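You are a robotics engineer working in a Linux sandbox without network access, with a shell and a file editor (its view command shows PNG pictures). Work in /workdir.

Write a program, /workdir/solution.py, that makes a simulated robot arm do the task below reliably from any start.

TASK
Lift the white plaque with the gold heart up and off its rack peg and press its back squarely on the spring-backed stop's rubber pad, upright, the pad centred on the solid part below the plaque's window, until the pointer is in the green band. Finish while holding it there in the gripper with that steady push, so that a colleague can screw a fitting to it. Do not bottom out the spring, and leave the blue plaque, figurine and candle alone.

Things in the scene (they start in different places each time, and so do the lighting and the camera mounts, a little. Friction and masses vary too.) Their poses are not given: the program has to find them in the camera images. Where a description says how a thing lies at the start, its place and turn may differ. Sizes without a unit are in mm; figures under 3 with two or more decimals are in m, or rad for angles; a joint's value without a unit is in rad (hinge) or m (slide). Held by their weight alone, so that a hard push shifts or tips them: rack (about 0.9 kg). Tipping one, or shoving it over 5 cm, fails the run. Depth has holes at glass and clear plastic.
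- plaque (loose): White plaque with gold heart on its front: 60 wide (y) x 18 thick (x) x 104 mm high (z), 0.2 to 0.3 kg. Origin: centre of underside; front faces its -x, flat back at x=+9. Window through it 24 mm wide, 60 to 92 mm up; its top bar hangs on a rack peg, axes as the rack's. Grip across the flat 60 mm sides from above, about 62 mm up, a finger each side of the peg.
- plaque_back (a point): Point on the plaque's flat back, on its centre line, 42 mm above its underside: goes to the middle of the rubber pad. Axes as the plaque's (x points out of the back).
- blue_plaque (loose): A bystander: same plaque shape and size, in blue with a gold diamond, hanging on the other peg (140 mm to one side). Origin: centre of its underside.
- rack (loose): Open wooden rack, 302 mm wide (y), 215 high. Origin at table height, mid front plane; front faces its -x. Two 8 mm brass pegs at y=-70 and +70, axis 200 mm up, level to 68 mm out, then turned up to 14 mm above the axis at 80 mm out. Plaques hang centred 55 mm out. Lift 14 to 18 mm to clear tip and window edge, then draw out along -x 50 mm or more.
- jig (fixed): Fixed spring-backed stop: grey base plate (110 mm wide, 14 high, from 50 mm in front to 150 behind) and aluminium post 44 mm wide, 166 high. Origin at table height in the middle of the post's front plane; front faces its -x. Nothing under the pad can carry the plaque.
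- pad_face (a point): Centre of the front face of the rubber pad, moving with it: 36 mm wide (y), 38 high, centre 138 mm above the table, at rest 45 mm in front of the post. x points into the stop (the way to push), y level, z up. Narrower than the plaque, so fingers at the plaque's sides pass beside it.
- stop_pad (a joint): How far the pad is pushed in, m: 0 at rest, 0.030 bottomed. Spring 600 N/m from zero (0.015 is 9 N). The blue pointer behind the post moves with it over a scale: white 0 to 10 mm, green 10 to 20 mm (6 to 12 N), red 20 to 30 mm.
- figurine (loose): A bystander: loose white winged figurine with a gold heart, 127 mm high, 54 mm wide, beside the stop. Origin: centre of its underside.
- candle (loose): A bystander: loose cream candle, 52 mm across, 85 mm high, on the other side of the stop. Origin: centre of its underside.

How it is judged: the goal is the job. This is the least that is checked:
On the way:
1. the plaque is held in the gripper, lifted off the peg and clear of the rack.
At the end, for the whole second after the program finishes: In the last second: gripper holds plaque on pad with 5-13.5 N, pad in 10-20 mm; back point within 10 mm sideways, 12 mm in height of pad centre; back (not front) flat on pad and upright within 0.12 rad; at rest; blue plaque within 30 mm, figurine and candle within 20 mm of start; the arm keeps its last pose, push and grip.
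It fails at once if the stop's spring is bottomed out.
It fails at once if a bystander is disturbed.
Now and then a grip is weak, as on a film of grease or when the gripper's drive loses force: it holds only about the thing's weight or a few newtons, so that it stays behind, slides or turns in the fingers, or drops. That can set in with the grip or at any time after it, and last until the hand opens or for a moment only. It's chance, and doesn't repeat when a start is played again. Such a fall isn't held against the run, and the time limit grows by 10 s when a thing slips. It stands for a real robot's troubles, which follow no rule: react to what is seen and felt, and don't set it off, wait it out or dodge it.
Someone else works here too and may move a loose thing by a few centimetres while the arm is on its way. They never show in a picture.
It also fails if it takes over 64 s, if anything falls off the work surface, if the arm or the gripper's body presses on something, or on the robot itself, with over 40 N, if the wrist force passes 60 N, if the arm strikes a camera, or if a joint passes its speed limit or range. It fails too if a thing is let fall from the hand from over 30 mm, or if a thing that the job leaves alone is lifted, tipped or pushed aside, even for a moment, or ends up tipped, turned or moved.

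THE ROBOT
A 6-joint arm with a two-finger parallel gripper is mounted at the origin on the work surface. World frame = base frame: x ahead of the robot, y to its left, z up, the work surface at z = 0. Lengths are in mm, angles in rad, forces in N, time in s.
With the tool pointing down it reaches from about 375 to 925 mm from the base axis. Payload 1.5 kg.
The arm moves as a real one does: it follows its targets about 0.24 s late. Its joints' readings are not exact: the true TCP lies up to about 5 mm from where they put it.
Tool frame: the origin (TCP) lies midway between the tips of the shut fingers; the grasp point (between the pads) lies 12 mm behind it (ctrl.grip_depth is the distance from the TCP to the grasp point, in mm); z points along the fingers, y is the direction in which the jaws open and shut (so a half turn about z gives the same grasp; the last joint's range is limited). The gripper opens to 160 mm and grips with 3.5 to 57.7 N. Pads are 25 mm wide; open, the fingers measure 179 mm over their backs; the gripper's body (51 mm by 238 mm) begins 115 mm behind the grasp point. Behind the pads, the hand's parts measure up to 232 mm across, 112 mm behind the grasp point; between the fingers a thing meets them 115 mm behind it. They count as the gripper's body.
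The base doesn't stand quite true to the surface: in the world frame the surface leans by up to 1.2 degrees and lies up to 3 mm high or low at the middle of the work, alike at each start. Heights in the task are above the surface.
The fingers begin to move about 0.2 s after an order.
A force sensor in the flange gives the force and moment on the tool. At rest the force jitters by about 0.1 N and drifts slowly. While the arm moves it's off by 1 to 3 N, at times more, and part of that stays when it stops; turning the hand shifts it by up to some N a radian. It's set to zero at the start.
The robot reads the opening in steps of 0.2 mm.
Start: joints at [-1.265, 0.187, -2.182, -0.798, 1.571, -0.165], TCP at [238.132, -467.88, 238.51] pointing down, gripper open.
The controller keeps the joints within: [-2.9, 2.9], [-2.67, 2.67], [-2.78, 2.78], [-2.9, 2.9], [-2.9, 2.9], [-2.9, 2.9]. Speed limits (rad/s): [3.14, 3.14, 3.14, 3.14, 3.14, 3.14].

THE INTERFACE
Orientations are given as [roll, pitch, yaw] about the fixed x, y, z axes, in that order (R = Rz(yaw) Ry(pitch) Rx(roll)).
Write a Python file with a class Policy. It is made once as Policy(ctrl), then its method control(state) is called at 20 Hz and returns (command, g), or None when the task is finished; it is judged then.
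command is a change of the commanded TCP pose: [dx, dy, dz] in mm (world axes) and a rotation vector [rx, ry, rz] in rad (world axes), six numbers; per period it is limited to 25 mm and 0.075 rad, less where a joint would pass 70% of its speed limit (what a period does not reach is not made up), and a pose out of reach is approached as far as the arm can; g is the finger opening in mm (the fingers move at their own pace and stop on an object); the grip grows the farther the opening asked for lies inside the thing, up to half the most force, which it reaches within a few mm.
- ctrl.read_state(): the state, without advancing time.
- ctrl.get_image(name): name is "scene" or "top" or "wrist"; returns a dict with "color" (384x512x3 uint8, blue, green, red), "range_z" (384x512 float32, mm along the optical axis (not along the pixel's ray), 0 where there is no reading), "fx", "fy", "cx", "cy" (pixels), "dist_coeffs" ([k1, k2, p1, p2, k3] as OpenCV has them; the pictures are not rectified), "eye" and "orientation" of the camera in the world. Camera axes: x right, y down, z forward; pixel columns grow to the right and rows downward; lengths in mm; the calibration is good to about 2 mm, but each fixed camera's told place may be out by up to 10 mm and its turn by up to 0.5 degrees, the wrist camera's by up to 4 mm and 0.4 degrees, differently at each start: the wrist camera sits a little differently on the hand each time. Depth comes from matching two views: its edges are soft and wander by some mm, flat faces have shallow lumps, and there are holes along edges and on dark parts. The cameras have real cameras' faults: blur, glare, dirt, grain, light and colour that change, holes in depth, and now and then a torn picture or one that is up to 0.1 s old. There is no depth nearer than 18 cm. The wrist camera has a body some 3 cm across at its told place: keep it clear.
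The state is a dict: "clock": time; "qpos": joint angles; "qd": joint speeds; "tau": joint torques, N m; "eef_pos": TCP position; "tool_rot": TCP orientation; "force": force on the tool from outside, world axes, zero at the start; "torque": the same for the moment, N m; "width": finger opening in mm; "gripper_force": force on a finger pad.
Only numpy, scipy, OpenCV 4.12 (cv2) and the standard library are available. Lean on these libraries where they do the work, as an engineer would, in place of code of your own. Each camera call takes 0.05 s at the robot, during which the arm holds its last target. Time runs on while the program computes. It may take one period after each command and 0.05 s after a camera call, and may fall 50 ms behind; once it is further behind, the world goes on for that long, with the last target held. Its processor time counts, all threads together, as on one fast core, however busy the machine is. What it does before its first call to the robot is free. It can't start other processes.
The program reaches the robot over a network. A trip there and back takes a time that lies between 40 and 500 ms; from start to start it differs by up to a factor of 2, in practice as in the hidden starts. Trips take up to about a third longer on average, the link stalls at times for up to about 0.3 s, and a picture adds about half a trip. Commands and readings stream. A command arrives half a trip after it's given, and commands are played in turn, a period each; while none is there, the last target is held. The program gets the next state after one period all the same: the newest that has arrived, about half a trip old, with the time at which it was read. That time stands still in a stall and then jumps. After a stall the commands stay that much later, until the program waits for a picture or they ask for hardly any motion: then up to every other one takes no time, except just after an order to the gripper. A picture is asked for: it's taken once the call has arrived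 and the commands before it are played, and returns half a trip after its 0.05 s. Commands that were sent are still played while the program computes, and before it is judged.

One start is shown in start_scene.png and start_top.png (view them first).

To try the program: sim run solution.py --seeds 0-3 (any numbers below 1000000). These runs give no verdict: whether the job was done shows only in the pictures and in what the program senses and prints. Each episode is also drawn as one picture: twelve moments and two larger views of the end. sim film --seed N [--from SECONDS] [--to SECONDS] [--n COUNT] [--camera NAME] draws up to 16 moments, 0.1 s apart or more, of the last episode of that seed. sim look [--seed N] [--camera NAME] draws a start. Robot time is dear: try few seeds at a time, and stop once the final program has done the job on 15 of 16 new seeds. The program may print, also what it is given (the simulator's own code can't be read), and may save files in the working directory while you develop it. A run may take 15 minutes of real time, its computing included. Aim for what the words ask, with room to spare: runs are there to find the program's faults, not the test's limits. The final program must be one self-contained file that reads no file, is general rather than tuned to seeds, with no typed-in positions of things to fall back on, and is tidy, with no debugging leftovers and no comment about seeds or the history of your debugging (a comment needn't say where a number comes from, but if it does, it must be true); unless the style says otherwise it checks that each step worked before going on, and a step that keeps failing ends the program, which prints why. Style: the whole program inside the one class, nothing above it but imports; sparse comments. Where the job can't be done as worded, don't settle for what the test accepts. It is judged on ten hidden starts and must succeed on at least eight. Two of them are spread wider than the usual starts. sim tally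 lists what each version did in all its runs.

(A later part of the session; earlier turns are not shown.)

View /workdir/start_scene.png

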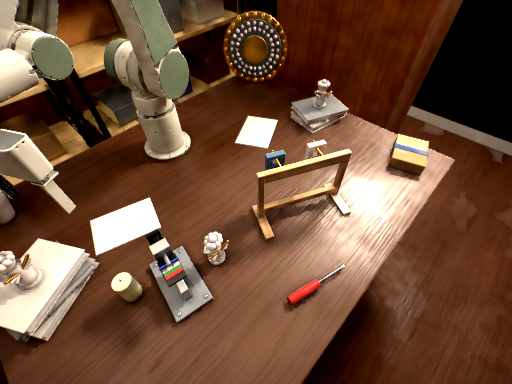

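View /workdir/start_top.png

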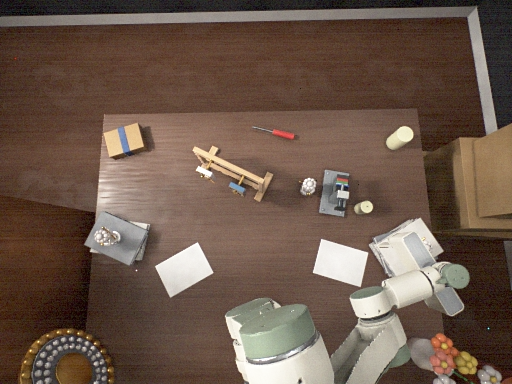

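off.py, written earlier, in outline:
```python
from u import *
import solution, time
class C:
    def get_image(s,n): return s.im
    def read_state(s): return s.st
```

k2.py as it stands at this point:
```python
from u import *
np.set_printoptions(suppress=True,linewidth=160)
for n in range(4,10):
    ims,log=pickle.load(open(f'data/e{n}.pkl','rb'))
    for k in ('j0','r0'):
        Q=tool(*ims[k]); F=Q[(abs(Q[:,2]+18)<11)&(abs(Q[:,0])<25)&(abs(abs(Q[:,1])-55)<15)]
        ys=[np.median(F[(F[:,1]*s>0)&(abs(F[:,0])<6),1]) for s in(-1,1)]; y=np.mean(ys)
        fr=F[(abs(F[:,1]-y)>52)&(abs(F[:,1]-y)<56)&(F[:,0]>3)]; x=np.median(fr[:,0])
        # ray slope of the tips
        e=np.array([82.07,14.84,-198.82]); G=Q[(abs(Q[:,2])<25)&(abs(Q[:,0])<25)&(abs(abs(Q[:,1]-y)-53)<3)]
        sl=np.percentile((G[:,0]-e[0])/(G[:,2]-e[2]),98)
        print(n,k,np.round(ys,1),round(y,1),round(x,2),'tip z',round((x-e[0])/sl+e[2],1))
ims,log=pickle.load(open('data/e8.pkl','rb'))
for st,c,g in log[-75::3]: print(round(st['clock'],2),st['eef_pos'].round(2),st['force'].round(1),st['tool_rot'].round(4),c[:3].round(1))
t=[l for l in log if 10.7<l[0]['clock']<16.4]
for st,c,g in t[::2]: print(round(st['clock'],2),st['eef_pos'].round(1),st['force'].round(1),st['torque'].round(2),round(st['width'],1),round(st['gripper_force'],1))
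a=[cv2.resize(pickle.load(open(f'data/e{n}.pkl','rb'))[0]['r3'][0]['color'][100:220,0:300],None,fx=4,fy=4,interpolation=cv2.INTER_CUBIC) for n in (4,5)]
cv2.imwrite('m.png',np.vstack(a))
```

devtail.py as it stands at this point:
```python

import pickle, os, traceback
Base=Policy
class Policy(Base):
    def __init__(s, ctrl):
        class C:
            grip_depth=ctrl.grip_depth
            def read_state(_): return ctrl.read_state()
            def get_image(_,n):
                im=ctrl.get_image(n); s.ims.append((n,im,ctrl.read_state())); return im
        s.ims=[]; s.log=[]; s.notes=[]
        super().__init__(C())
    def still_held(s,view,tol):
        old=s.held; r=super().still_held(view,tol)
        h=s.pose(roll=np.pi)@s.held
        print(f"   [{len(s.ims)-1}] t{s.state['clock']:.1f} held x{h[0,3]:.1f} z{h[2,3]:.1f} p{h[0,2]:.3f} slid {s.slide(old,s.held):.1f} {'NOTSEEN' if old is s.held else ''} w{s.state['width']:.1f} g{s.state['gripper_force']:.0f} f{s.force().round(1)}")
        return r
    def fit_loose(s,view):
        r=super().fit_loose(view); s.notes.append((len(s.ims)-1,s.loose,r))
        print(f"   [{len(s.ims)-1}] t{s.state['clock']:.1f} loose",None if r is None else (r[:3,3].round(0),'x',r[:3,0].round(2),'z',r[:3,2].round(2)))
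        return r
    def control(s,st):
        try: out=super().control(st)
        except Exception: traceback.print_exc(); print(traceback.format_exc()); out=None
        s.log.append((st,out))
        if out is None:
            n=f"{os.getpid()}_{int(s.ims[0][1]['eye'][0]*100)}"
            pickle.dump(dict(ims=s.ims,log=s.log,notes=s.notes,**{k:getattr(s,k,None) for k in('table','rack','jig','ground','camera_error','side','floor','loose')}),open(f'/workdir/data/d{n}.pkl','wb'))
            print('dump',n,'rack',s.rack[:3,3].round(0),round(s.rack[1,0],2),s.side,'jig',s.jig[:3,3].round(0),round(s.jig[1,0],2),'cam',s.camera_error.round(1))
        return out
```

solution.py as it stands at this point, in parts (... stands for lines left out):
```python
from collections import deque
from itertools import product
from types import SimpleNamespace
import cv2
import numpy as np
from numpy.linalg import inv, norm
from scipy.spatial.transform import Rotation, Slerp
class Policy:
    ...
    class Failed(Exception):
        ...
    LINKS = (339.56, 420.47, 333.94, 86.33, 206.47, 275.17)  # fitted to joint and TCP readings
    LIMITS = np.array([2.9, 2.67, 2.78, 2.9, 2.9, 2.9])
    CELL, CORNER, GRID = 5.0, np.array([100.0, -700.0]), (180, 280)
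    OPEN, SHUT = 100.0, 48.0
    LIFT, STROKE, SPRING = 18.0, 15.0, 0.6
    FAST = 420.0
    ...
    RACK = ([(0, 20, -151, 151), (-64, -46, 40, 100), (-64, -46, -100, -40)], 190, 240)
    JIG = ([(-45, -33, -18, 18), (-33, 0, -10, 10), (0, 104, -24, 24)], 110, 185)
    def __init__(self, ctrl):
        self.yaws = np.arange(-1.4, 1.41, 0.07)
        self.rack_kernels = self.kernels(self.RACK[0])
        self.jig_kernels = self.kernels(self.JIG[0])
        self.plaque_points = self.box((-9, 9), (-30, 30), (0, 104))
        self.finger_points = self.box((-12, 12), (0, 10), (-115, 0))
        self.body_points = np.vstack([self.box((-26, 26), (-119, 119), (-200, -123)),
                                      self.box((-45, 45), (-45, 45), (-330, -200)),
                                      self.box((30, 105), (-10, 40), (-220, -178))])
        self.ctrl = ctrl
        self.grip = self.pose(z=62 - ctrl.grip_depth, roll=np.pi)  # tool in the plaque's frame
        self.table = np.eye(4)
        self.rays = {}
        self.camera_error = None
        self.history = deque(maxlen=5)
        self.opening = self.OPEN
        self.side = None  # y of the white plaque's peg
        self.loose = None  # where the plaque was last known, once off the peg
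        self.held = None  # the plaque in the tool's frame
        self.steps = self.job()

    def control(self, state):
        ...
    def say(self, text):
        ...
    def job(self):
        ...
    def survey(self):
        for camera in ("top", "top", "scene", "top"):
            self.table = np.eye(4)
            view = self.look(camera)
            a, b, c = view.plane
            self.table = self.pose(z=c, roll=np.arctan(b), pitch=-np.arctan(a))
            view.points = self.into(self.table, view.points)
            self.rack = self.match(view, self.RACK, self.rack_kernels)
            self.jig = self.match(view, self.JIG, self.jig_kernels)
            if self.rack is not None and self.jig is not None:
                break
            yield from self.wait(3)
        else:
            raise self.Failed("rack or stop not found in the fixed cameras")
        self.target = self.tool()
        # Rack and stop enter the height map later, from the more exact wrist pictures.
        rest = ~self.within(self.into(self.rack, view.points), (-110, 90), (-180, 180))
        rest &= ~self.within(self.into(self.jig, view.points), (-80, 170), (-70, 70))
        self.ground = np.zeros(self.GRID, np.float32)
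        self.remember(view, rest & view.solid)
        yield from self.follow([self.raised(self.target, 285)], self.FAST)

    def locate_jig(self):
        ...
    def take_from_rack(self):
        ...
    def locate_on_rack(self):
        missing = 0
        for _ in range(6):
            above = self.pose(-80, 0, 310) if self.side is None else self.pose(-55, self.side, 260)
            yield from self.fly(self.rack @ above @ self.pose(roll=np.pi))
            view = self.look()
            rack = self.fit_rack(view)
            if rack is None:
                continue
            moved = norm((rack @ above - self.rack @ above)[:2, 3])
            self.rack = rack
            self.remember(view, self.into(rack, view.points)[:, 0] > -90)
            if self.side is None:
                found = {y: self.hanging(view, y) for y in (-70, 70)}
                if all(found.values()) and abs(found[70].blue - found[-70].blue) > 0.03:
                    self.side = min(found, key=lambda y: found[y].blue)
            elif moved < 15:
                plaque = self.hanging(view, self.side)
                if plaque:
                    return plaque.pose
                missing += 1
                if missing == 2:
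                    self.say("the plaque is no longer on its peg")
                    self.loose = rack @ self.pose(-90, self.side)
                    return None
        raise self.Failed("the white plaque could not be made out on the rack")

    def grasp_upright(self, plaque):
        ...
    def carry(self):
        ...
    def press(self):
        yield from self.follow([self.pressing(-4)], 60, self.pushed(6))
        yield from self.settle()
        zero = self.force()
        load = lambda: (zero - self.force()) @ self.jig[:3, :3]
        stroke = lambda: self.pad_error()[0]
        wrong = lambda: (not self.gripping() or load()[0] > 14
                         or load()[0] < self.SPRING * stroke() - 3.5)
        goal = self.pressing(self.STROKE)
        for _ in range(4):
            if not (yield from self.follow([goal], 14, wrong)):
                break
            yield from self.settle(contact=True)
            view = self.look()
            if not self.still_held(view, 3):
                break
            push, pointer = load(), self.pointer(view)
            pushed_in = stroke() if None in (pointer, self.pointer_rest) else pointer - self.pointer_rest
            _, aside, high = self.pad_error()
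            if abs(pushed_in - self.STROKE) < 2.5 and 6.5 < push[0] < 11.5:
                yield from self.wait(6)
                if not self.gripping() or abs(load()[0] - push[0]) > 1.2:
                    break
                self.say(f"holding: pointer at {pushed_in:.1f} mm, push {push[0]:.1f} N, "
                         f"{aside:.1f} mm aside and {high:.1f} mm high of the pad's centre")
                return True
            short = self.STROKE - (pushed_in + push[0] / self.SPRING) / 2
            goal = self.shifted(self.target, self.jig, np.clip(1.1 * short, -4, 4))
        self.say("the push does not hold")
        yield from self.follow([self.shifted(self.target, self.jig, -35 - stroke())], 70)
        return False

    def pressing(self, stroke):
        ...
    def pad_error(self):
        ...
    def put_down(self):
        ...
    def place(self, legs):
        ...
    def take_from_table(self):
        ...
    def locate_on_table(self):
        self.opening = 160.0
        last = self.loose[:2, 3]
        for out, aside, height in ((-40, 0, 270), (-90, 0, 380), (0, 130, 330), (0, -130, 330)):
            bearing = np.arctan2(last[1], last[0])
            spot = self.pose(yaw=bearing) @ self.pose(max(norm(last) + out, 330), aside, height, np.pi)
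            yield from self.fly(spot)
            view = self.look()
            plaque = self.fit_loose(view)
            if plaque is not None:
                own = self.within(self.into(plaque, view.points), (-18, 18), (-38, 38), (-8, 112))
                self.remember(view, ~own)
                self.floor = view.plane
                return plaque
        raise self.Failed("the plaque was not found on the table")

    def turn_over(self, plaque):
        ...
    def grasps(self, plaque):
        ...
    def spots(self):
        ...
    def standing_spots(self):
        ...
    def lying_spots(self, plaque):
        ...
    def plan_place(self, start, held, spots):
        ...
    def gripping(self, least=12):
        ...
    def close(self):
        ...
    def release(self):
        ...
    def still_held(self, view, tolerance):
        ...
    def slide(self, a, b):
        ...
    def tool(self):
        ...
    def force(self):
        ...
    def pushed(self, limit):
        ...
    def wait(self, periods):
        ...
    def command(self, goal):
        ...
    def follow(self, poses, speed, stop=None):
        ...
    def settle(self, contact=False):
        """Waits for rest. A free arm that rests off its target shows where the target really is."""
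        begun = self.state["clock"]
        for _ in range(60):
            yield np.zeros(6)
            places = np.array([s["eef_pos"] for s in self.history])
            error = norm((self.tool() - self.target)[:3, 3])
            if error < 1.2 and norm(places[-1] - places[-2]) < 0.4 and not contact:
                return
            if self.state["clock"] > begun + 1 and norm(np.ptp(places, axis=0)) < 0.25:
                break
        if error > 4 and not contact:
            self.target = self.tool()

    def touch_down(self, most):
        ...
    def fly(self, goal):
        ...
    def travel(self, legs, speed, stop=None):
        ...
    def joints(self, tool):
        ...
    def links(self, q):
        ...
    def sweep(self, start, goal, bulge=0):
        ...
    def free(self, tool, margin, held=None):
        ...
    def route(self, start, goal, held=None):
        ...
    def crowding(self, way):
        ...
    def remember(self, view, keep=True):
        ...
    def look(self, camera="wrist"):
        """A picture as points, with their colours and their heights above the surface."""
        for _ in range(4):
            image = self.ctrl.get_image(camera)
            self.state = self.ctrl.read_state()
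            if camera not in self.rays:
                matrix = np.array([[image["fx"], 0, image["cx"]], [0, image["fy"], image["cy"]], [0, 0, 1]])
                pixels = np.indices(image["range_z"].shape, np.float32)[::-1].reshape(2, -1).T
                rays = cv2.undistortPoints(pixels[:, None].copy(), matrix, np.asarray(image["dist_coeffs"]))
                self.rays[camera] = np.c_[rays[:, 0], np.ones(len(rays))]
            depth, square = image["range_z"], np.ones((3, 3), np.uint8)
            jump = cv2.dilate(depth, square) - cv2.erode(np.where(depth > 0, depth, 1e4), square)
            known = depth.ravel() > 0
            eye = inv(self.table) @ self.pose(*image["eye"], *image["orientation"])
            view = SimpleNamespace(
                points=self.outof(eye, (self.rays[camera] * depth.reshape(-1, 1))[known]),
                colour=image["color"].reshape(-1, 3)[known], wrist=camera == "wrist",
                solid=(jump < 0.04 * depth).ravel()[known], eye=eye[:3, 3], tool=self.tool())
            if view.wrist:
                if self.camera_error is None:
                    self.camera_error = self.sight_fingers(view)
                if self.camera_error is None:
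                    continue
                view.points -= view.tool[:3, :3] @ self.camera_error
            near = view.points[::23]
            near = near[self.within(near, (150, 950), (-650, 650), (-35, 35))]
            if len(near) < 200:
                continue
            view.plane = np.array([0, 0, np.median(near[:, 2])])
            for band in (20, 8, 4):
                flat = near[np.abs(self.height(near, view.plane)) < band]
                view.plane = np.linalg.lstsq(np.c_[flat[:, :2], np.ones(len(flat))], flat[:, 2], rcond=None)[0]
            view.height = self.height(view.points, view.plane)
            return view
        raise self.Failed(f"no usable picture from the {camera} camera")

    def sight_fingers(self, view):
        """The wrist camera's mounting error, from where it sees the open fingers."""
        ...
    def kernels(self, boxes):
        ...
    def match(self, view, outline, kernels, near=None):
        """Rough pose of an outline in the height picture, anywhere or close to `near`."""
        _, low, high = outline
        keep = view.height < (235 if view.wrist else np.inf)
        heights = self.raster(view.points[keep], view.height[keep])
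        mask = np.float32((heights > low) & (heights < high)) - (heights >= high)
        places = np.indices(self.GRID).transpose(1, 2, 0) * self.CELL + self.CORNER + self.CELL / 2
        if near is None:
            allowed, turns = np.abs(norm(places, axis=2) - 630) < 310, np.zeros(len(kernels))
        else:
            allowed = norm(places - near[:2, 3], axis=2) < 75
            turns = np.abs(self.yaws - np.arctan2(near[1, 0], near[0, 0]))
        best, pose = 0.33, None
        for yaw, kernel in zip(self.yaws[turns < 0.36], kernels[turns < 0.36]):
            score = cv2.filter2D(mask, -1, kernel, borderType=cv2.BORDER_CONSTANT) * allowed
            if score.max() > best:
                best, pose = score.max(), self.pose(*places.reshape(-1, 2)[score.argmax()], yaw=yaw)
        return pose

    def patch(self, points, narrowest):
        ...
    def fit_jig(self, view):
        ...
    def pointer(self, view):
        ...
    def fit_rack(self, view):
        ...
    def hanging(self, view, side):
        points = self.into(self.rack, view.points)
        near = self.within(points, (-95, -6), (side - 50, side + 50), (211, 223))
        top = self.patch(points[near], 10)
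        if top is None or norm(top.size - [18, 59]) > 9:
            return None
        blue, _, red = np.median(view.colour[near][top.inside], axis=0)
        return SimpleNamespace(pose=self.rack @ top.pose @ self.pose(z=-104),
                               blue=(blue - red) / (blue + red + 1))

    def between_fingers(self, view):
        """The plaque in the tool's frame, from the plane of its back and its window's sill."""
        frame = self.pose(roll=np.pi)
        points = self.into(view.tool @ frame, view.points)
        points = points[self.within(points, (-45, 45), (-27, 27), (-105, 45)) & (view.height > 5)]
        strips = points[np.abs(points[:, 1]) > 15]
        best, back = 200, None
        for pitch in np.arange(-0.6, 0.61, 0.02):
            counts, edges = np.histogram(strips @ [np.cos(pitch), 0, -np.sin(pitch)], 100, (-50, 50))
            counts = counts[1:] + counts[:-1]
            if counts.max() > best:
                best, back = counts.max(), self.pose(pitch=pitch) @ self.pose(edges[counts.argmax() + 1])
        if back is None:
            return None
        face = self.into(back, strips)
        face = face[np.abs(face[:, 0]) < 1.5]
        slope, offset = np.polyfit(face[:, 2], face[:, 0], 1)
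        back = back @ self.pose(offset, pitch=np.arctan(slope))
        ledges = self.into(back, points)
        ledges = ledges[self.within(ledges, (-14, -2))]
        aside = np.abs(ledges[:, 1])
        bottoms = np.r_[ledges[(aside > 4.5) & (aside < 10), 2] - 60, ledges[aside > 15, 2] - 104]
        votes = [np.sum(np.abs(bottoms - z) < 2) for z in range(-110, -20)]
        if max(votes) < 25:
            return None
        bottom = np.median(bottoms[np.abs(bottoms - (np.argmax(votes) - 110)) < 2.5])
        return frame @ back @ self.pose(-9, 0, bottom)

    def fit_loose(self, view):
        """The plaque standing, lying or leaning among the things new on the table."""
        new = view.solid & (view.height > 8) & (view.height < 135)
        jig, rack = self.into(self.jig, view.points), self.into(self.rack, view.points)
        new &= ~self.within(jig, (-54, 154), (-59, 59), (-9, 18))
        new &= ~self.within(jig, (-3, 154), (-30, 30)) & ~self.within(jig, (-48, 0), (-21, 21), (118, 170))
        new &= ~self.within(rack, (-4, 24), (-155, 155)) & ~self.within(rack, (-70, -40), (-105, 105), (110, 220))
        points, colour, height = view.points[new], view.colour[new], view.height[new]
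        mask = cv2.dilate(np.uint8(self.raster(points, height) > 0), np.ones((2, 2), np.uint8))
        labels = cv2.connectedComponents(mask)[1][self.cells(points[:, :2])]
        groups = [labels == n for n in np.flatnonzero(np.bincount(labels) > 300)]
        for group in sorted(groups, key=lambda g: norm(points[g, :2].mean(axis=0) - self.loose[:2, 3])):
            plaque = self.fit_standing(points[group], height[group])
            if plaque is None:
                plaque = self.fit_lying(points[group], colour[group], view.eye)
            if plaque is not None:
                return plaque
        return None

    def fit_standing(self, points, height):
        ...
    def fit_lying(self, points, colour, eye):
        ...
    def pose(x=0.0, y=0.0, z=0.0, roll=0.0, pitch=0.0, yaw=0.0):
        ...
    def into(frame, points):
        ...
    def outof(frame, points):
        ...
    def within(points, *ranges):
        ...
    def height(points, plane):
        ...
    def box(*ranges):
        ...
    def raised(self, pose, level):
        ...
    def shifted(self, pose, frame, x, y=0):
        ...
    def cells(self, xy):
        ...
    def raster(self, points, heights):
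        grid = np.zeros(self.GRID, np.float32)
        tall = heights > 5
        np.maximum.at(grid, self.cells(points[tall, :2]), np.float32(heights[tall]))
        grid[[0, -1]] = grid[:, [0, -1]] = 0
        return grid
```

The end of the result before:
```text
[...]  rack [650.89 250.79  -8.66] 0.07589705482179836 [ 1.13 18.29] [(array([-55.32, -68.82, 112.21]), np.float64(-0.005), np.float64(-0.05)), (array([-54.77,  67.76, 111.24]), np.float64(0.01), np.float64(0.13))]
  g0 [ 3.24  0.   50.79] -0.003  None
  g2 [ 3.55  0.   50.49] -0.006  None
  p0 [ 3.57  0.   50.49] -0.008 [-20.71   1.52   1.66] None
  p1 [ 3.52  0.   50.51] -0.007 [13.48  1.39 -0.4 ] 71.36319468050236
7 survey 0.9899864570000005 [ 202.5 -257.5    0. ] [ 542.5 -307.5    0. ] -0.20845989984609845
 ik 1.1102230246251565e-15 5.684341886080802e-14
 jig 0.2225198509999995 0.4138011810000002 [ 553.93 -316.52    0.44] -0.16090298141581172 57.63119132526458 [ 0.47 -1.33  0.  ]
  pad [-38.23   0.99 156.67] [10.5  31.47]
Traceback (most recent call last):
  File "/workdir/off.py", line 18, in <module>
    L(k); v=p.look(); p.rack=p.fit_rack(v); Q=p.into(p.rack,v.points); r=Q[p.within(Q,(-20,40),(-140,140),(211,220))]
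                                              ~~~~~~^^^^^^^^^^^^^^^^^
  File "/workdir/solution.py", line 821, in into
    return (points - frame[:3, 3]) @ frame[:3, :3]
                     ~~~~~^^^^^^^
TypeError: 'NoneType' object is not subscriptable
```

```bash
cd /workdir; wc -l solution.py; cat > t.py <<'E'
from off import *
import cProfile,pstats
for n in range(4,10):
    ims,log=pickle.load(open(f'data/e{n}.pkl','rb'))
    c=C(); p=solution.Policy(c)
    def L(k): c.im,c.st=ims[k]; p.state=c.st
    L('top'); v=p.look('top'); H=p.raster(v.points,v.height)
    if n==7: cv2.imwrite('m.png',cv2.resize(cv2.applyColorMap(np.clip(H,0,255).astype(np.uint8),cv2.COLORMAP_TURBO),None,fx=4,fy=4,interpolation=0))
pr=cProfile.Profile(); pr.enable(); next(p.survey()); L('j0'); v=p.look(); p.fit_jig(v); p.remember(v); L('r0'); v=p.look(); p.fit_rack(v); L('g0'); v=p.look(); p.between_fingers(v); pr.disable(); pstats.Stats(pr).sort_stats('cumtime').print_stats(22)
E
OMP_NUM_THREADS=1 OPENBLAS_NUM_THREADS=1 python3 t.py
```

View /workdir/m.png

```text
853 solution.py
         8307 function calls in 0.811 seconds

   Ordered by: cumulative time
   List reduced from 227 to 22 due to restriction <22>

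   ncalls  tottime  percall  cumtime  percall filename:lineno(function)
        4    0.042    0.011    0.492    0.123 /workdir/solution.py:638(match)
        1    0.000    0.000    0.448    0.448 {built-in method builtins.next}
        2    0.001    0.000    0.448    0.224 /workdir/solution.py:80(survey)
      104    0.413    0.004    0.413    0.004 {filter2D}
        4    0.055    0.014    0.144    0.036 /workdir/solution.py:580(look)
        1    0.009    0.009    0.117    0.117 /workdir/solution.py:676(fit_jig)
        1    0.004    0.004    0.091    0.091 /workdir/solution.py:697(fit_rack)
       17    0.054    0.003    0.054    0.003 /workdir/solution.py:819(into)
       17    0.045    0.003    0.049    0.003 /workdir/solution.py:827(within)
        2    0.012    0.006    0.040    0.020 /workdir/solution.py:571(remember)
        6    0.016    0.003    0.034    0.006 /workdir/solution.py:848(raster)
       14    0.021    0.002    0.021    0.002 {dilate}
        4    0.021    0.005    0.021    0.005 /workdir/solution.py:823(outof)
        1    0.003    0.003    0.020    0.020 /workdir/solution.py:724(between_fingers)
        1    0.019    0.019    0.019    0.019 {undistortPoints}
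       16    0.013    0.001    0.013    0.001 /workdir/solution.py:831(height)
        1    0.001    0.001    0.012    0.012 /workdir/solution.py:616(sight_fingers)
        6    0.009    0.001    0.012    0.002 /workdir/solution.py:845(cells)
        4    0.002    0.000    0.011    0.003 /workdir/solution.py:657(patch)
      529    0.009    0.000    0.009    0.000 {method 'reduce' of 'numpy.ufunc' objects}
```

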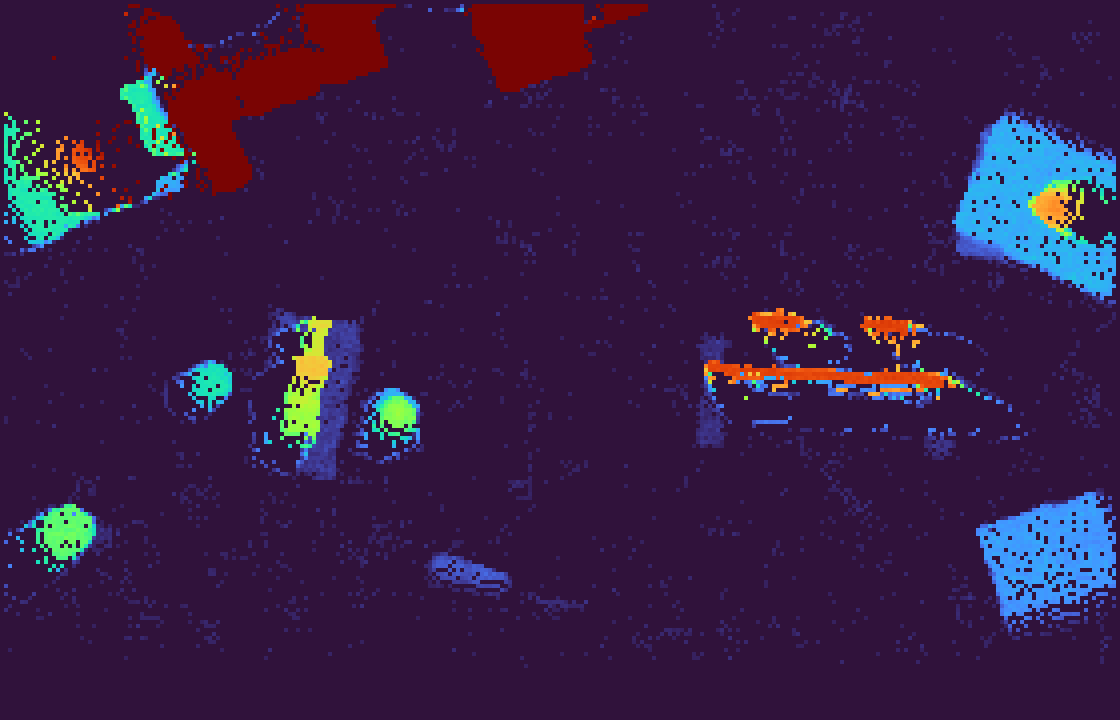

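```bash
cd /workdir; python3 - <<'E'
s=open('solution.py').read()
def rep(a,b):
    global s
    assert s.count(a)==1,(s.count(a),a); s=s.replace(a,b)
rep('''        keep = view.height < (235 if view.wrist else np.inf)
        heights = self.raster(view.points[keep], view.height[keep])
        mask = np.float32((heights > low) & (heights < high)) - (heights >= high)
''','''        heights = self.raster(view.points, view.height)
        mask = np.float32((heights > low) & (heights < high))
''')
rep('''        self.yaws = np''','''        cv2.setNumThreads(1)
        self.yaws = np''')
rep('''            view.height = self.height(view.points, view.plane)
            return view
''','''            height = self.height(view.points, view.plane)
            above = height > (5 if view.wrist else 15)
            view.points, view.colour, view.solid = view.points[above], view.colour[above], view.solid[above]
            view.height = height[above]
            return view
''')
rep('''        tall = heights > 5
        np.maximum.at(grid, self.cells(points[tall, :2]), np.float32(heights[tall]))
''','''        np.maximum.at(grid, self.cells(points[:, :2]), np.float32(heights))
''')
rep(''' & (view.height > 5)]''',''']''')
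rep('''        blue, _, red = np.median(view.colour[near][top.inside], axis=0)
        return SimpleNamespace(pose=self.rack @ top.pose @ self.pose(z=-104),
                               blue=(blue - red) / (blue + red + 1))
''','''        plaque = self.rack @ top.pose @ self.pose(z=-104)
        whole = self.within(self.into(plaque, view.points), (-7, 12), (-33, 33), (0, 108))
        blue, _, red = view.colour[whole].T.astype(float)
        return SimpleNamespace(pose=plaque, blue=np.percentile((blue - red) / (blue + red + 1), 75))
''')
rep('self.remember(view, rest & view.solid)','self.remember(view, rest)')
open('solution.py','w').write(s)
E
OMP_NUM_THREADS=1 OPENBLAS_NUM_THREADS=1 python3 off.py
```

```text
4 survey 0.407911786 [642.5 247.5   0. ] [ 587.5 -287.5    0. ] 0.13954311464423794
 ik 1.2212453270876722e-15 1.1368683772161603e-13
 jig 0.07063625900000003 0.07159499799999991 [ 584.09 -288.24    2.35] 0.1012223457667527 57.66193792277518 [-1.87 -0.32  0.  ]
  pad [-38.56  -0.36 156.72] [11.94 32.55]
 rack [638.05 245.15   1.86] -0.07259058537420232 [ 1.09 18.08] [(array([-54.73, -69.62, 111.31]), np.float64(-0.004), np.float64(0.08)), (array([-54.72,  69.52, 111.75]), np.float64(0.018), np.float64(0.0))]
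 rack [637.99 246.18   1.34] -0.07431667029740574 [ 0.92 18.33] [(array([-54.89, -70.  , 111.16]), np.float64(-0.008), np.float64(0.05)), (array([-54.97,  68.56, 111.78]), np.float64(0.004), np.float64(0.0))]
5 survey 0.43643676799999986 [ 472.5 -117.5    0. ] [482.5 317.5   0. ] 1.3322676295501878e-15
 ik 1.3322676295501878e-15 5.684341886080802e-14
 jig 0.07144290900000017 0.08020211099999974 [491.6  304.67   5.21] -0.05363392011590693 57.406647692930875 [-1.39 -3.97  0.  ]
  pad [-39.07   0.44 156.56] [10.85 31.63]
 rack [ 479.53 -133.72    8.54] 0.3633428994949385 [ 1.33 17.91] [(array([-54.64, -69.72, 112.68]), np.float64(-0.023), np.float64(-0.02)), (array([-54.54,  69.48, 111.18]), np.float64(-0.006), np.float64(0.16))]
 rack [ 479.49 -133.24    8.07] 0.36152164652347635 [ 1.05 18.27] [(array([-55.16, -70.02, 112.99]), np.float64(-0.007), np.float64(-0.02)), (array([-54.88,  68.93, 111.49]), np.float64(-0.002), np.float64(0.19))]
6 survey 0.43190258000000004 [657.5 247.5   0. ] [ 502.5 -307.5    0. ] -0.20845989984609845
 ik 8.881784197001252e-16 1.1368683772161603e-13
 jig 0.07156182700000002 0.07112889000000022 [ 495.73 -313.52   -7.48] -0.24033548581076666 57.86347265754115 [-2.85 -0.8   0.  ]
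  pad [-38.56  -0.31 156.92] [10.51 32.1 ]
 rack [651.04 250.74  -8.77] 0.07408682813374447 [ 1.06 18.12] [(array([-55.32, -69.15, 112.34]), np.float64(0.012), np.float64(-0.01)), (array([-54.88,  70.08, 111.36]), np.float64(-0.001), np.float64(0.15))]
 rack [650.89 250.79  -8.66] 0.07589705482179836 [ 1.13 18.29] [(array([-55.32, -68.82, 112.21]), np.float64(-0.005), np.float64(-0.04)), (array([-54.77,  67.76, 111.24]), np.float64(0.01), np.float64(0.13))]
  g0 [ 3.24  0.   50.79] -0.003  None
  g2 [ 3.55  0.   50.49] -0.006  None
  p0 [ 3.57  0.   50.49] -0.008 [-20.71   1.55   1.66] None
  p1 [ 3.52  0.   50.51] -0.007 [13.48  1.4  -0.4 ] 71.3932280316032
7 survey 0.40677760099999993 [562.5 332.5   0. ] [ 542.5 -307.5    0. ] -0.20845989984609845
 ik 1.1102230246251565e-15 5.684341886080802e-14
 jig 0.06930389299999984 0.0767030609999999 [ 553.93 -316.52    0.44] -0.16090298141581172 57.63119132526458 [ 0.47 -1.33  0.  ]
  pad [-38.23   0.99 156.67] [10.5  31.47]
 rack [568.92 333.58   0.95] -0.04926414975117547 [ 1.6  18.09] [(array([-54.88, -69.37, 111.52]), np.float64(-0.011), np.float64(-0.02)), (array([-54.56,  70.76, 111.44]), np.float64(0.003), np.float64(0.16))]
 rack [569.47 333.18   0.98] -0.05092220122475565 [ 1.09 18.45] [(array([-55.4 , -69.16, 111.66]), np.float64(0.004), np.float64(-0.03)), (array([-55.36,  68.16, 111.51]), np.float64(-0.011), np.float64(0.16))]
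  g0 [ 0.01  0.   50.76] -0.005  None
  g2 [-0.03  0.   50.41] -0.004  None
  p0 [ 0.15  0.   50.41] -0.006 [-20.33   3.45   0.89] None
  p1 [ 0.19  0.   50.56] -0.007 [13.76  3.19 -0.82] 72.11792274715535
8 survey 0.41995806899999977 [ 467.5 -217.5    0. ] [597.5 257.5   0. ] -0.13954311464423527
 ik 1.9984014443252818e-15 8.526512829121202e-14
 jig 0.06693479100000044 0.07358464699999967 [599.66 261.59   6.06] -0.17356900244748197 57.38408314688722 [ 0.51 -1.06  0.  ]
  pad [-39.12   1.   156.82] [10.91 30.66]
 rack [ 467.62 -211.25    3.03] -0.13079309652336554 [ 1.23 18.03] [(array([-54.85, -69.21, 111.37]), np.float64(-0.012), np.float64(0.14)), (array([-54.75,  68.98, 112.37]), np.float64(-0.019), np.float64(-0.05))]
 rack [ 468.06 -211.02    2.91] -0.13015039510641624 [ 1.17 18.29] [(array([-54.84, -70.08, 111.23]), np.float64(-0.013), np.float64(0.14)), (array([-55.17,  69.08, 112.22]), np.float64(0.005), np.float64(-0.06))]
  g0 [ 0.35  0.   51.22] -0.007  None
  g2 [ 0.47  0.   50.99] -0.006  None
  p0 [ 0.85  0.   50.91] -0.011 [-20.13   1.82   0.7 ] None
  p1 [ 0.61  0.   51.06] -0.008 [13.5   2.05 -1.25] 71.19026401050954
9 survey 0.43602135200000003 [ 457.5 -287.5    0. ] [562.5 177.5   0. ] -0.20845989984609845
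 ik 1.6653345369377348e-15 5.684341886080802e-14
 jig 0.06271721000000063 0.07792157199999927 [568.83 175.81   2.2 ] -0.24214000010199657 57.49721183907767 [ 2.77 -0.19  0.  ]
  pad [-38.53  -0.53 156.59] [ 9.71 30.83]
 rack [ 461.73 -292.15    2.33] 0.0005799120425709689 [ 1.44 17.91] [(array([-54.91, -70.18, 111.99]), np.float64(0.0), np.float64(0.2)), (array([-54.42,  69.34, 111.51]), np.float64(-0.001), np.float64(-0.04))]
 rack [ 462.25 -292.08    2.14] 0.0008640622121185432 [ 1.26 18.07] [(array([-55.21, -70.56, 111.96]), np.float64(-0.008), np.float64(0.2)), (array([-54.79,  69.59, 111.58]), np.float64(0.009), np.float64(-0.04))]
  g0 [-2.32  0.   51.26] -0.006  None
  g2 [-1.86  0.   50.91] -0.01  None
  p0 [-1.71  0.   50.73] -0.014 [-20.21   0.85   0.83] None
  p1 [-1.84  0.   50.89] -0.01 [13.65  1.35 -1.03] 71.62113082292377
```

```bash
cd /workdir; cat > ed.py <<'E'
s=open('solution.py').read()
def rep(a,b):
    global s
    assert s.count(a)==1,(s.count(a),a); s=s.replace(a,b)
def save(): open('solution.py','w').write(s)
E
python3 - <<'E'
from ed import *
rep('''        plaque = self.rack @ top.pose @ self.pose(z=-104)
        whole = self.within(self.into(plaque, view.points), (-7, 12), (-33, 33), (0, 108))
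        blue, _, red = view.colour[whole].T.astype(float)
        return SimpleNamespace(pose=plaque, blue=np.percentile((blue - red) / (blue + red + 1), 75))
''','''        return self.rack @ top.pose @ self.pose(z=-104)

    def bluer_left(self, view):
        """How much bluer the plaque on the peg at +y is than the other one."""
        points, tints = self.into(self.rack, view.points), []
        for y in (-70, 70):
            near = self.within(points, (-70, -38), (y - 35, y + 35), (150, 235))
            if near.sum() < 10:
                return 0
            blue, _, red = view.colour[near].T.astype(float)
            tints.append(np.percentile((blue - red) / (blue + red + 1), 70))
        return tints[1] - tints[0]
''')
rep('''                found = {y: self.hanging(view, y) for y in (-70, 70)}
                if all(found.values()) and abs(found[70].blue - found[-70].blue) > 0.03:
                    self.side = min(found, key=lambda y: found[y].blue)
''','''                self.tint += self.bluer_left(view)
                if abs(self.tint) > 0.06:
                    self.side = -70 * np.sign(self.tint)
''')
rep('''                if plaque:
                    return plaque.pose
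''','''                if plaque is not None:
                    return plaque
''')
rep('''        self.target = self.tool()
        # Rack''','''        self.target = self.tool()
        self.tint = self.bluer_left(view)
        # Rack''')
save()
E
cat > t.py <<'E'
from off import *
for n in range(4,10):
    ims,log=pickle.load(open(f'data/e{n}.pkl','rb'))
    c=C(); p=solution.Policy(c)
    def L(k): c.im,c.st=ims[k]; p.state=c.st
    L('top'); next(p.survey()); L('r0'); v=p.look(); p.rack=p.fit_rack(v); print(p.tint,p.bluer_left(v))
E
python3 t.py; cat solution.py devtail.py > dev.py; sim run dev.py --seeds 6-9
```

```text
-0.056501452186422704 -0.07708779443254818
0.18644754226470694 0.17439695645135178
0.14625069359729387 0.16291376557536252
0.13194127056621055 0.17711947246888288
-0.1574098359058679 -0.18673575338461074
-0.2252936967281467 -0.24263670351270022
seed 6: ran (22.22 s, 0.41 s of it while the program computed)
  peaks (forces smoothed over 0.04 s; joint_speed as a share of its limit): {'wrist_N': 8.5, 'joint_speed': 0.23}
  printed:
       [5] t11.4 held x0.8 z-51.1 p0.003 slid 0.6  w59.8 g29 f[-3.2 -0.5 -2.6]
       [6] t13.5 held x1.0 z-51.1 p0.003 slid 0.3  w59.8 g29 f[-3.6 -0.7 -2.8]
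     13.9 s  plaque off the peg
       [7] t16.7 held x0.9 z-51.0 p-0.001 slid 0.5  w59.8 g29 f[-3.5 -0.2 -2.5]
       [8] t20.6 held x1.3 z-51.1 p-0.006 slid 0.3  w59.8 g29 f[-11.5   1.5   1.5]
     20.9 s  holding: pointer at 13.7 mm, push 8.1 N, -0.2 mm aside and -1.1 mm high of the pad's centre
    dump 9058_33038 rack [499. 201.   6.] 0.03 -70.0 jig [ 586. -248.    4.] -0.09 cam [-0.  -0.2  0. ]
seed 7: ran (21.84 s, 0.41 s of it while the program computed)
  peaks (forces smoothed over 0.04 s; joint_speed as a share of its limit): {'wrist_N': 8.64, 'joint_speed': 0.25}
  printed:
       [5] t11.9 held x0.2 z-51.0 p0.005 slid 0.3  w59.8 g29 f[-1.2  0.5 -2.8]
       [6] t14.0 held x0.1 z-50.9 p0.011 slid 0.4  w59.8 g29 f[-1.7  0.8 -2.6]
     14.3 s  plaque off the peg
       [7] t16.5 held x0.1 z-50.9 p0.006 slid 0.5  w59.8 g29 f[-2.5  1.2 -2.7]
       [8] t20.2 held x0.4 z-50.9 p0.004 slid 0.2  w59.8 g29 f[-10.5  -0.6   2. ]
     20.5 s  holding: pointer at 14.4 mm, push 8.3 N, -0.0 mm aside and -0.9 mm high of the pad's centre
    dump 9062_28882 rack [ 592. -201.    1.] -0.13 70.0 jig [536. 150.   2.] 0.17 cam [-0.3 -2.2  0. ]
seed 8: ran (25.44 s, 0.37 s of it while the program computed)
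  peaks (forces smoothed over 0.04 s; joint_speed as a share of its limit): {'wrist_N': 8.63, 'joint_speed': 0.28}
  printed:
       [5] t12.2 held x0.7 z-51.0 p-0.001 slid 0.1  w59.8 g29 f[ 4.  -0.1 -2.2]
       [6] t14.5 held x0.9 z-51.0 p-0.003 slid 0.2  w59.8 g29 f[ 4.2  0.3 -2.3]
     14.8 s  plaque off the peg
       [7] t19.9 held x0.9 z-50.8 p-0.003 slid 0.2  w59.8 g29 f[ 4.1  0.3 -1.9]
       [8] t23.7 held x1.4 z-51.1 p-0.010 slid 0.4  w59.8 g29 f[-4.4  2.   2.2]
     24.0 s  holding: pointer at 13.1 mm, push 8.5 N, -0.2 mm aside and -1.2 mm high of the pad's centre
    dump 9065_32687 rack [496. 193.  -0.] -0.1 70.0 jig [ 645. -261.    0.] -0.08 cam [-0.8 -2.7  0. ]
seed 9: ran (23.55 s, 0.45 s of it while the program computed)
  peaks (forces smoothed over 0.04 s; joint_speed as a share of its limit): {'wrist_N': 9.01, 'joint_speed': 0.23}
  printed:
       [5] t12.5 held x1.4 z-52.8 p-0.004 slid 1.8  w59.8 g29 f[-0.1  1.9 -3.7]
       [6] t14.6 held x1.5 z-52.5 p-0.005 slid 0.3  w59.8 g29 f[ 0.1  1.5 -3.8]
     15.0 s  plaque off the peg
       [7] t18.1 held x1.3 z-52.6 p-0.005 slid 0.3  w59.8 g29 f[-1.4  2.4 -3.2]
       [8] t21.9 held x1.4 z-52.8 p-0.004 slid 0.3  w59.8 g29 f[-9.8  0.7  1.6]
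     22.2 s  holding: pointer at 13.7 mm, push 8.8 N, 0.4 mm aside and -1.3 mm high of the pad's centre
    dump 9063_30785 rack [ 528. -300.    1.] -0.36 -70.0 jig [646. 208.   2.] 0.19 cam [0.3 0.3 0. ]
seed 6 drawn, picture: /workdir/pics/film_14_6.png
seed 7 drawn, picture: /workdir/pics/film_14_7.png
seed 8 drawn, picture: /workdir/pics/film_14_8.png
seed 9 drawn, picture: /workdir/pics/film_14_9.png
4 run
```

```bash
cd /workdir; python3 - <<'E'
from ed import *
rep('''        goal = self.pressing(self.STROKE)
''','''        goal = self.pose(z=1) @ self.pressing(self.STROKE + 1.5)  # the arm gives way under the push
''')
save()
t=open('devtail.py').read()
t=t.replace("        s.log.append((st,out))\n","""        if out is not None and s.t0 is not None and s.mode:
            k=len(s.log)-s.t0-s.delay
            if s.mode=='drop' and 0<=k<7 and out[1]<60: out=(out[0],64.)
            if s.mode=='blip' and 0<=k<WIDTH and out[1]<60: out=(out[0],62.)
            if s.mode=='weak' and k>=0:
                if out[1]>60: s.mode=None
                else: out=(out[0],59.6)
            if k==0: print('   INJECT',s.mode,round(st['clock'],1),st['eef_pos'].round(0))
        s.log.append((st,out))
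""").replace("        super().__init__(C())\n","""        super().__init__(C())
        s.t0=None; s.mode=MODE; s.delay=int(np.random.default_rng().integers(*DELAY))
    def mark(s,n):
        if n==STAGE and s.t0 is None: s.t0=len(s.log)
    def carry(s):
        s.mark('carry'); return (yield from super().carry())
    def press(s):
        s.mark('press'); return (yield from super().press())
    def close(s):
        r=yield from super().close(); s.mark('grip'); return r
""")
open('devtail.py','w').write(t)
E
cat > mk.sh <<'E'
#!/bin/bash
# mk.sh mode stage lo hi [width]
( cat solution.py; echo "MODE='${1}';STAGE='${2}';DELAY=(${3:-0},${4:-1});WIDTH=${5:-1}"; cat devtail.py ) > dev.py
E
chmod +x mk.sh; ./mk.sh drop carry 10 45; sim run dev.py --seeds 10-12
```

```text
seed 10: ran (26.36 s, 0.47 s of it while the program computed)
  peaks (forces smoothed over 0.04 s; joint_speed as a share of its limit): {'wrist_N': 3.15, 'joint_speed': 0.32}
  printed:
       [5] t11.7 held x0.5 z-50.7 p-0.003 slid 0.2  w59.8 g29 f[ 0.6 -1.7 -2.5]
       [6] t13.8 held x0.8 z-50.6 p-0.003 slid 0.3  w59.8 g29 f[ 0.7 -1.1 -2. ]
     14.1 s  plaque off the peg
       INJECT drop 16.2 [ 449. -128.  199.]
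     16.5 s  the plaque slipped on the way
     17.1 s  the plaque has dropped
       [7] t19.9 loose None
       [8] t21.4 loose None
       [9] t23.0 loose None
       [10] t25.0 loose None
     25.0 s  giving up: the plaque was not found on the table
    dump 13716_33203 rack [567. 292.   0.] 0.06 -70.0 jig [ 542. -227.    3.] 0.16 cam [-2.5 -3.9  0. ]
seed 11: ran (25.85 s, 0.36 s of it while the program computed)
  peaks (forces smoothed over 0.04 s; joint_speed as a share of its limit): {'wrist_N': 3.53, 'joint_speed': 0.28}
  printed:
       [5] t11.4 held x1.5 z-50.8 p-0.007 slid 0.3  w59.8 g29 f[ 0.9  0.4 -2.7]
       [6] t13.5 held x1.5 z-50.6 p-0.004 slid 0.3  w59.8 g29 f[ 0.8  0.3 -2.3]
     13.8 s  plaque off the peg
       INJECT drop 15.1 [435. -45. 167.]
     15.4 s  the plaque slipped on the way
     16.2 s  the plaque has dropped
       [7] t19.3 loose None
       [8] t20.8 loose None
       [9] t22.5 loose None
       [10] t24.4 loose None
     24.4 s  giving up: the plaque was not found on the table
    dump 13719_29970 rack [633. 145.  -2.] -0.43 -70.0 jig [ 490. -301.   -4.] -0.2 cam [-3.1  0.1  0. ]
seed 12: ran (49.79 s, 0.6 s of it while the program computed)
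  peaks (forces smoothed over 0.04 s; joint_speed as a share of its limit): {'wrist_N': 27.76, 'joint_speed': 0.5}
  printed:
       [5] t13.7 held x0.9 z-52.6 p0.003 slid 1.5  w59.8 g29 f[ 0.1 -0.4 -3.3]
       [6] t15.9 held x1.2 z-52.5 p0.003 slid 0.3  w59.8 g29 f[ 0.2 -0.3 -3.2]
     16.2 s  plaque off the peg
       INJECT drop 17.4 [ 417. -246.  289.]
     17.8 s  the plaque slipped on the way
     18.5 s  the plaque has dropped
       [7] t21.1 loose (array([449., -32.,  15.]), 'x', array([0.  , 0.01, 1.  ]), 'z', array([-0.01,  1.  , -0.01]))
     21.1 s  picking the plaque up from the table
       [8] t36.2 loose (array([429.,  -0.,   6.]), 'x', array([ 1.  , -0.04,  0.  ]), 'z', array([0., 0., 1.]))
       [10] t40.9 held x0.5 z-52.9 p0.005 slid 0.5  w60.0 g29 f[ 0.2 -0.5 -2.8]
       [11] t44.0 held x0.4 z-52.9 p0.009 slid 0.2  w60.0 g29 f[ 0.2 -0.6 -2.9]
       [12] t48.1 held x0.5 z-52.8 p0.006 slid 0.2  w60.0 g29 f[-9.7 -1.5  2.1]
     48.4 s  holding: pointer at 14.1 mm, push 9.7 N, 0.2 mm aside and 0.3 mm high of the pad's centre
    dump 13718_31253 rack [ 541. -330.    7.] -0.05 70.0 jig [597. 341.   4.] -0.2 cam [ 1.8 -1.7  0. ]
seed 10 drawn, picture: /workdir/pics/film_17_10.png
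seed 11 drawn, picture: /workdir/pics/film_17_11.png
seed 12 drawn, picture: /workdir/pics/film_17_12.png
3 run
```

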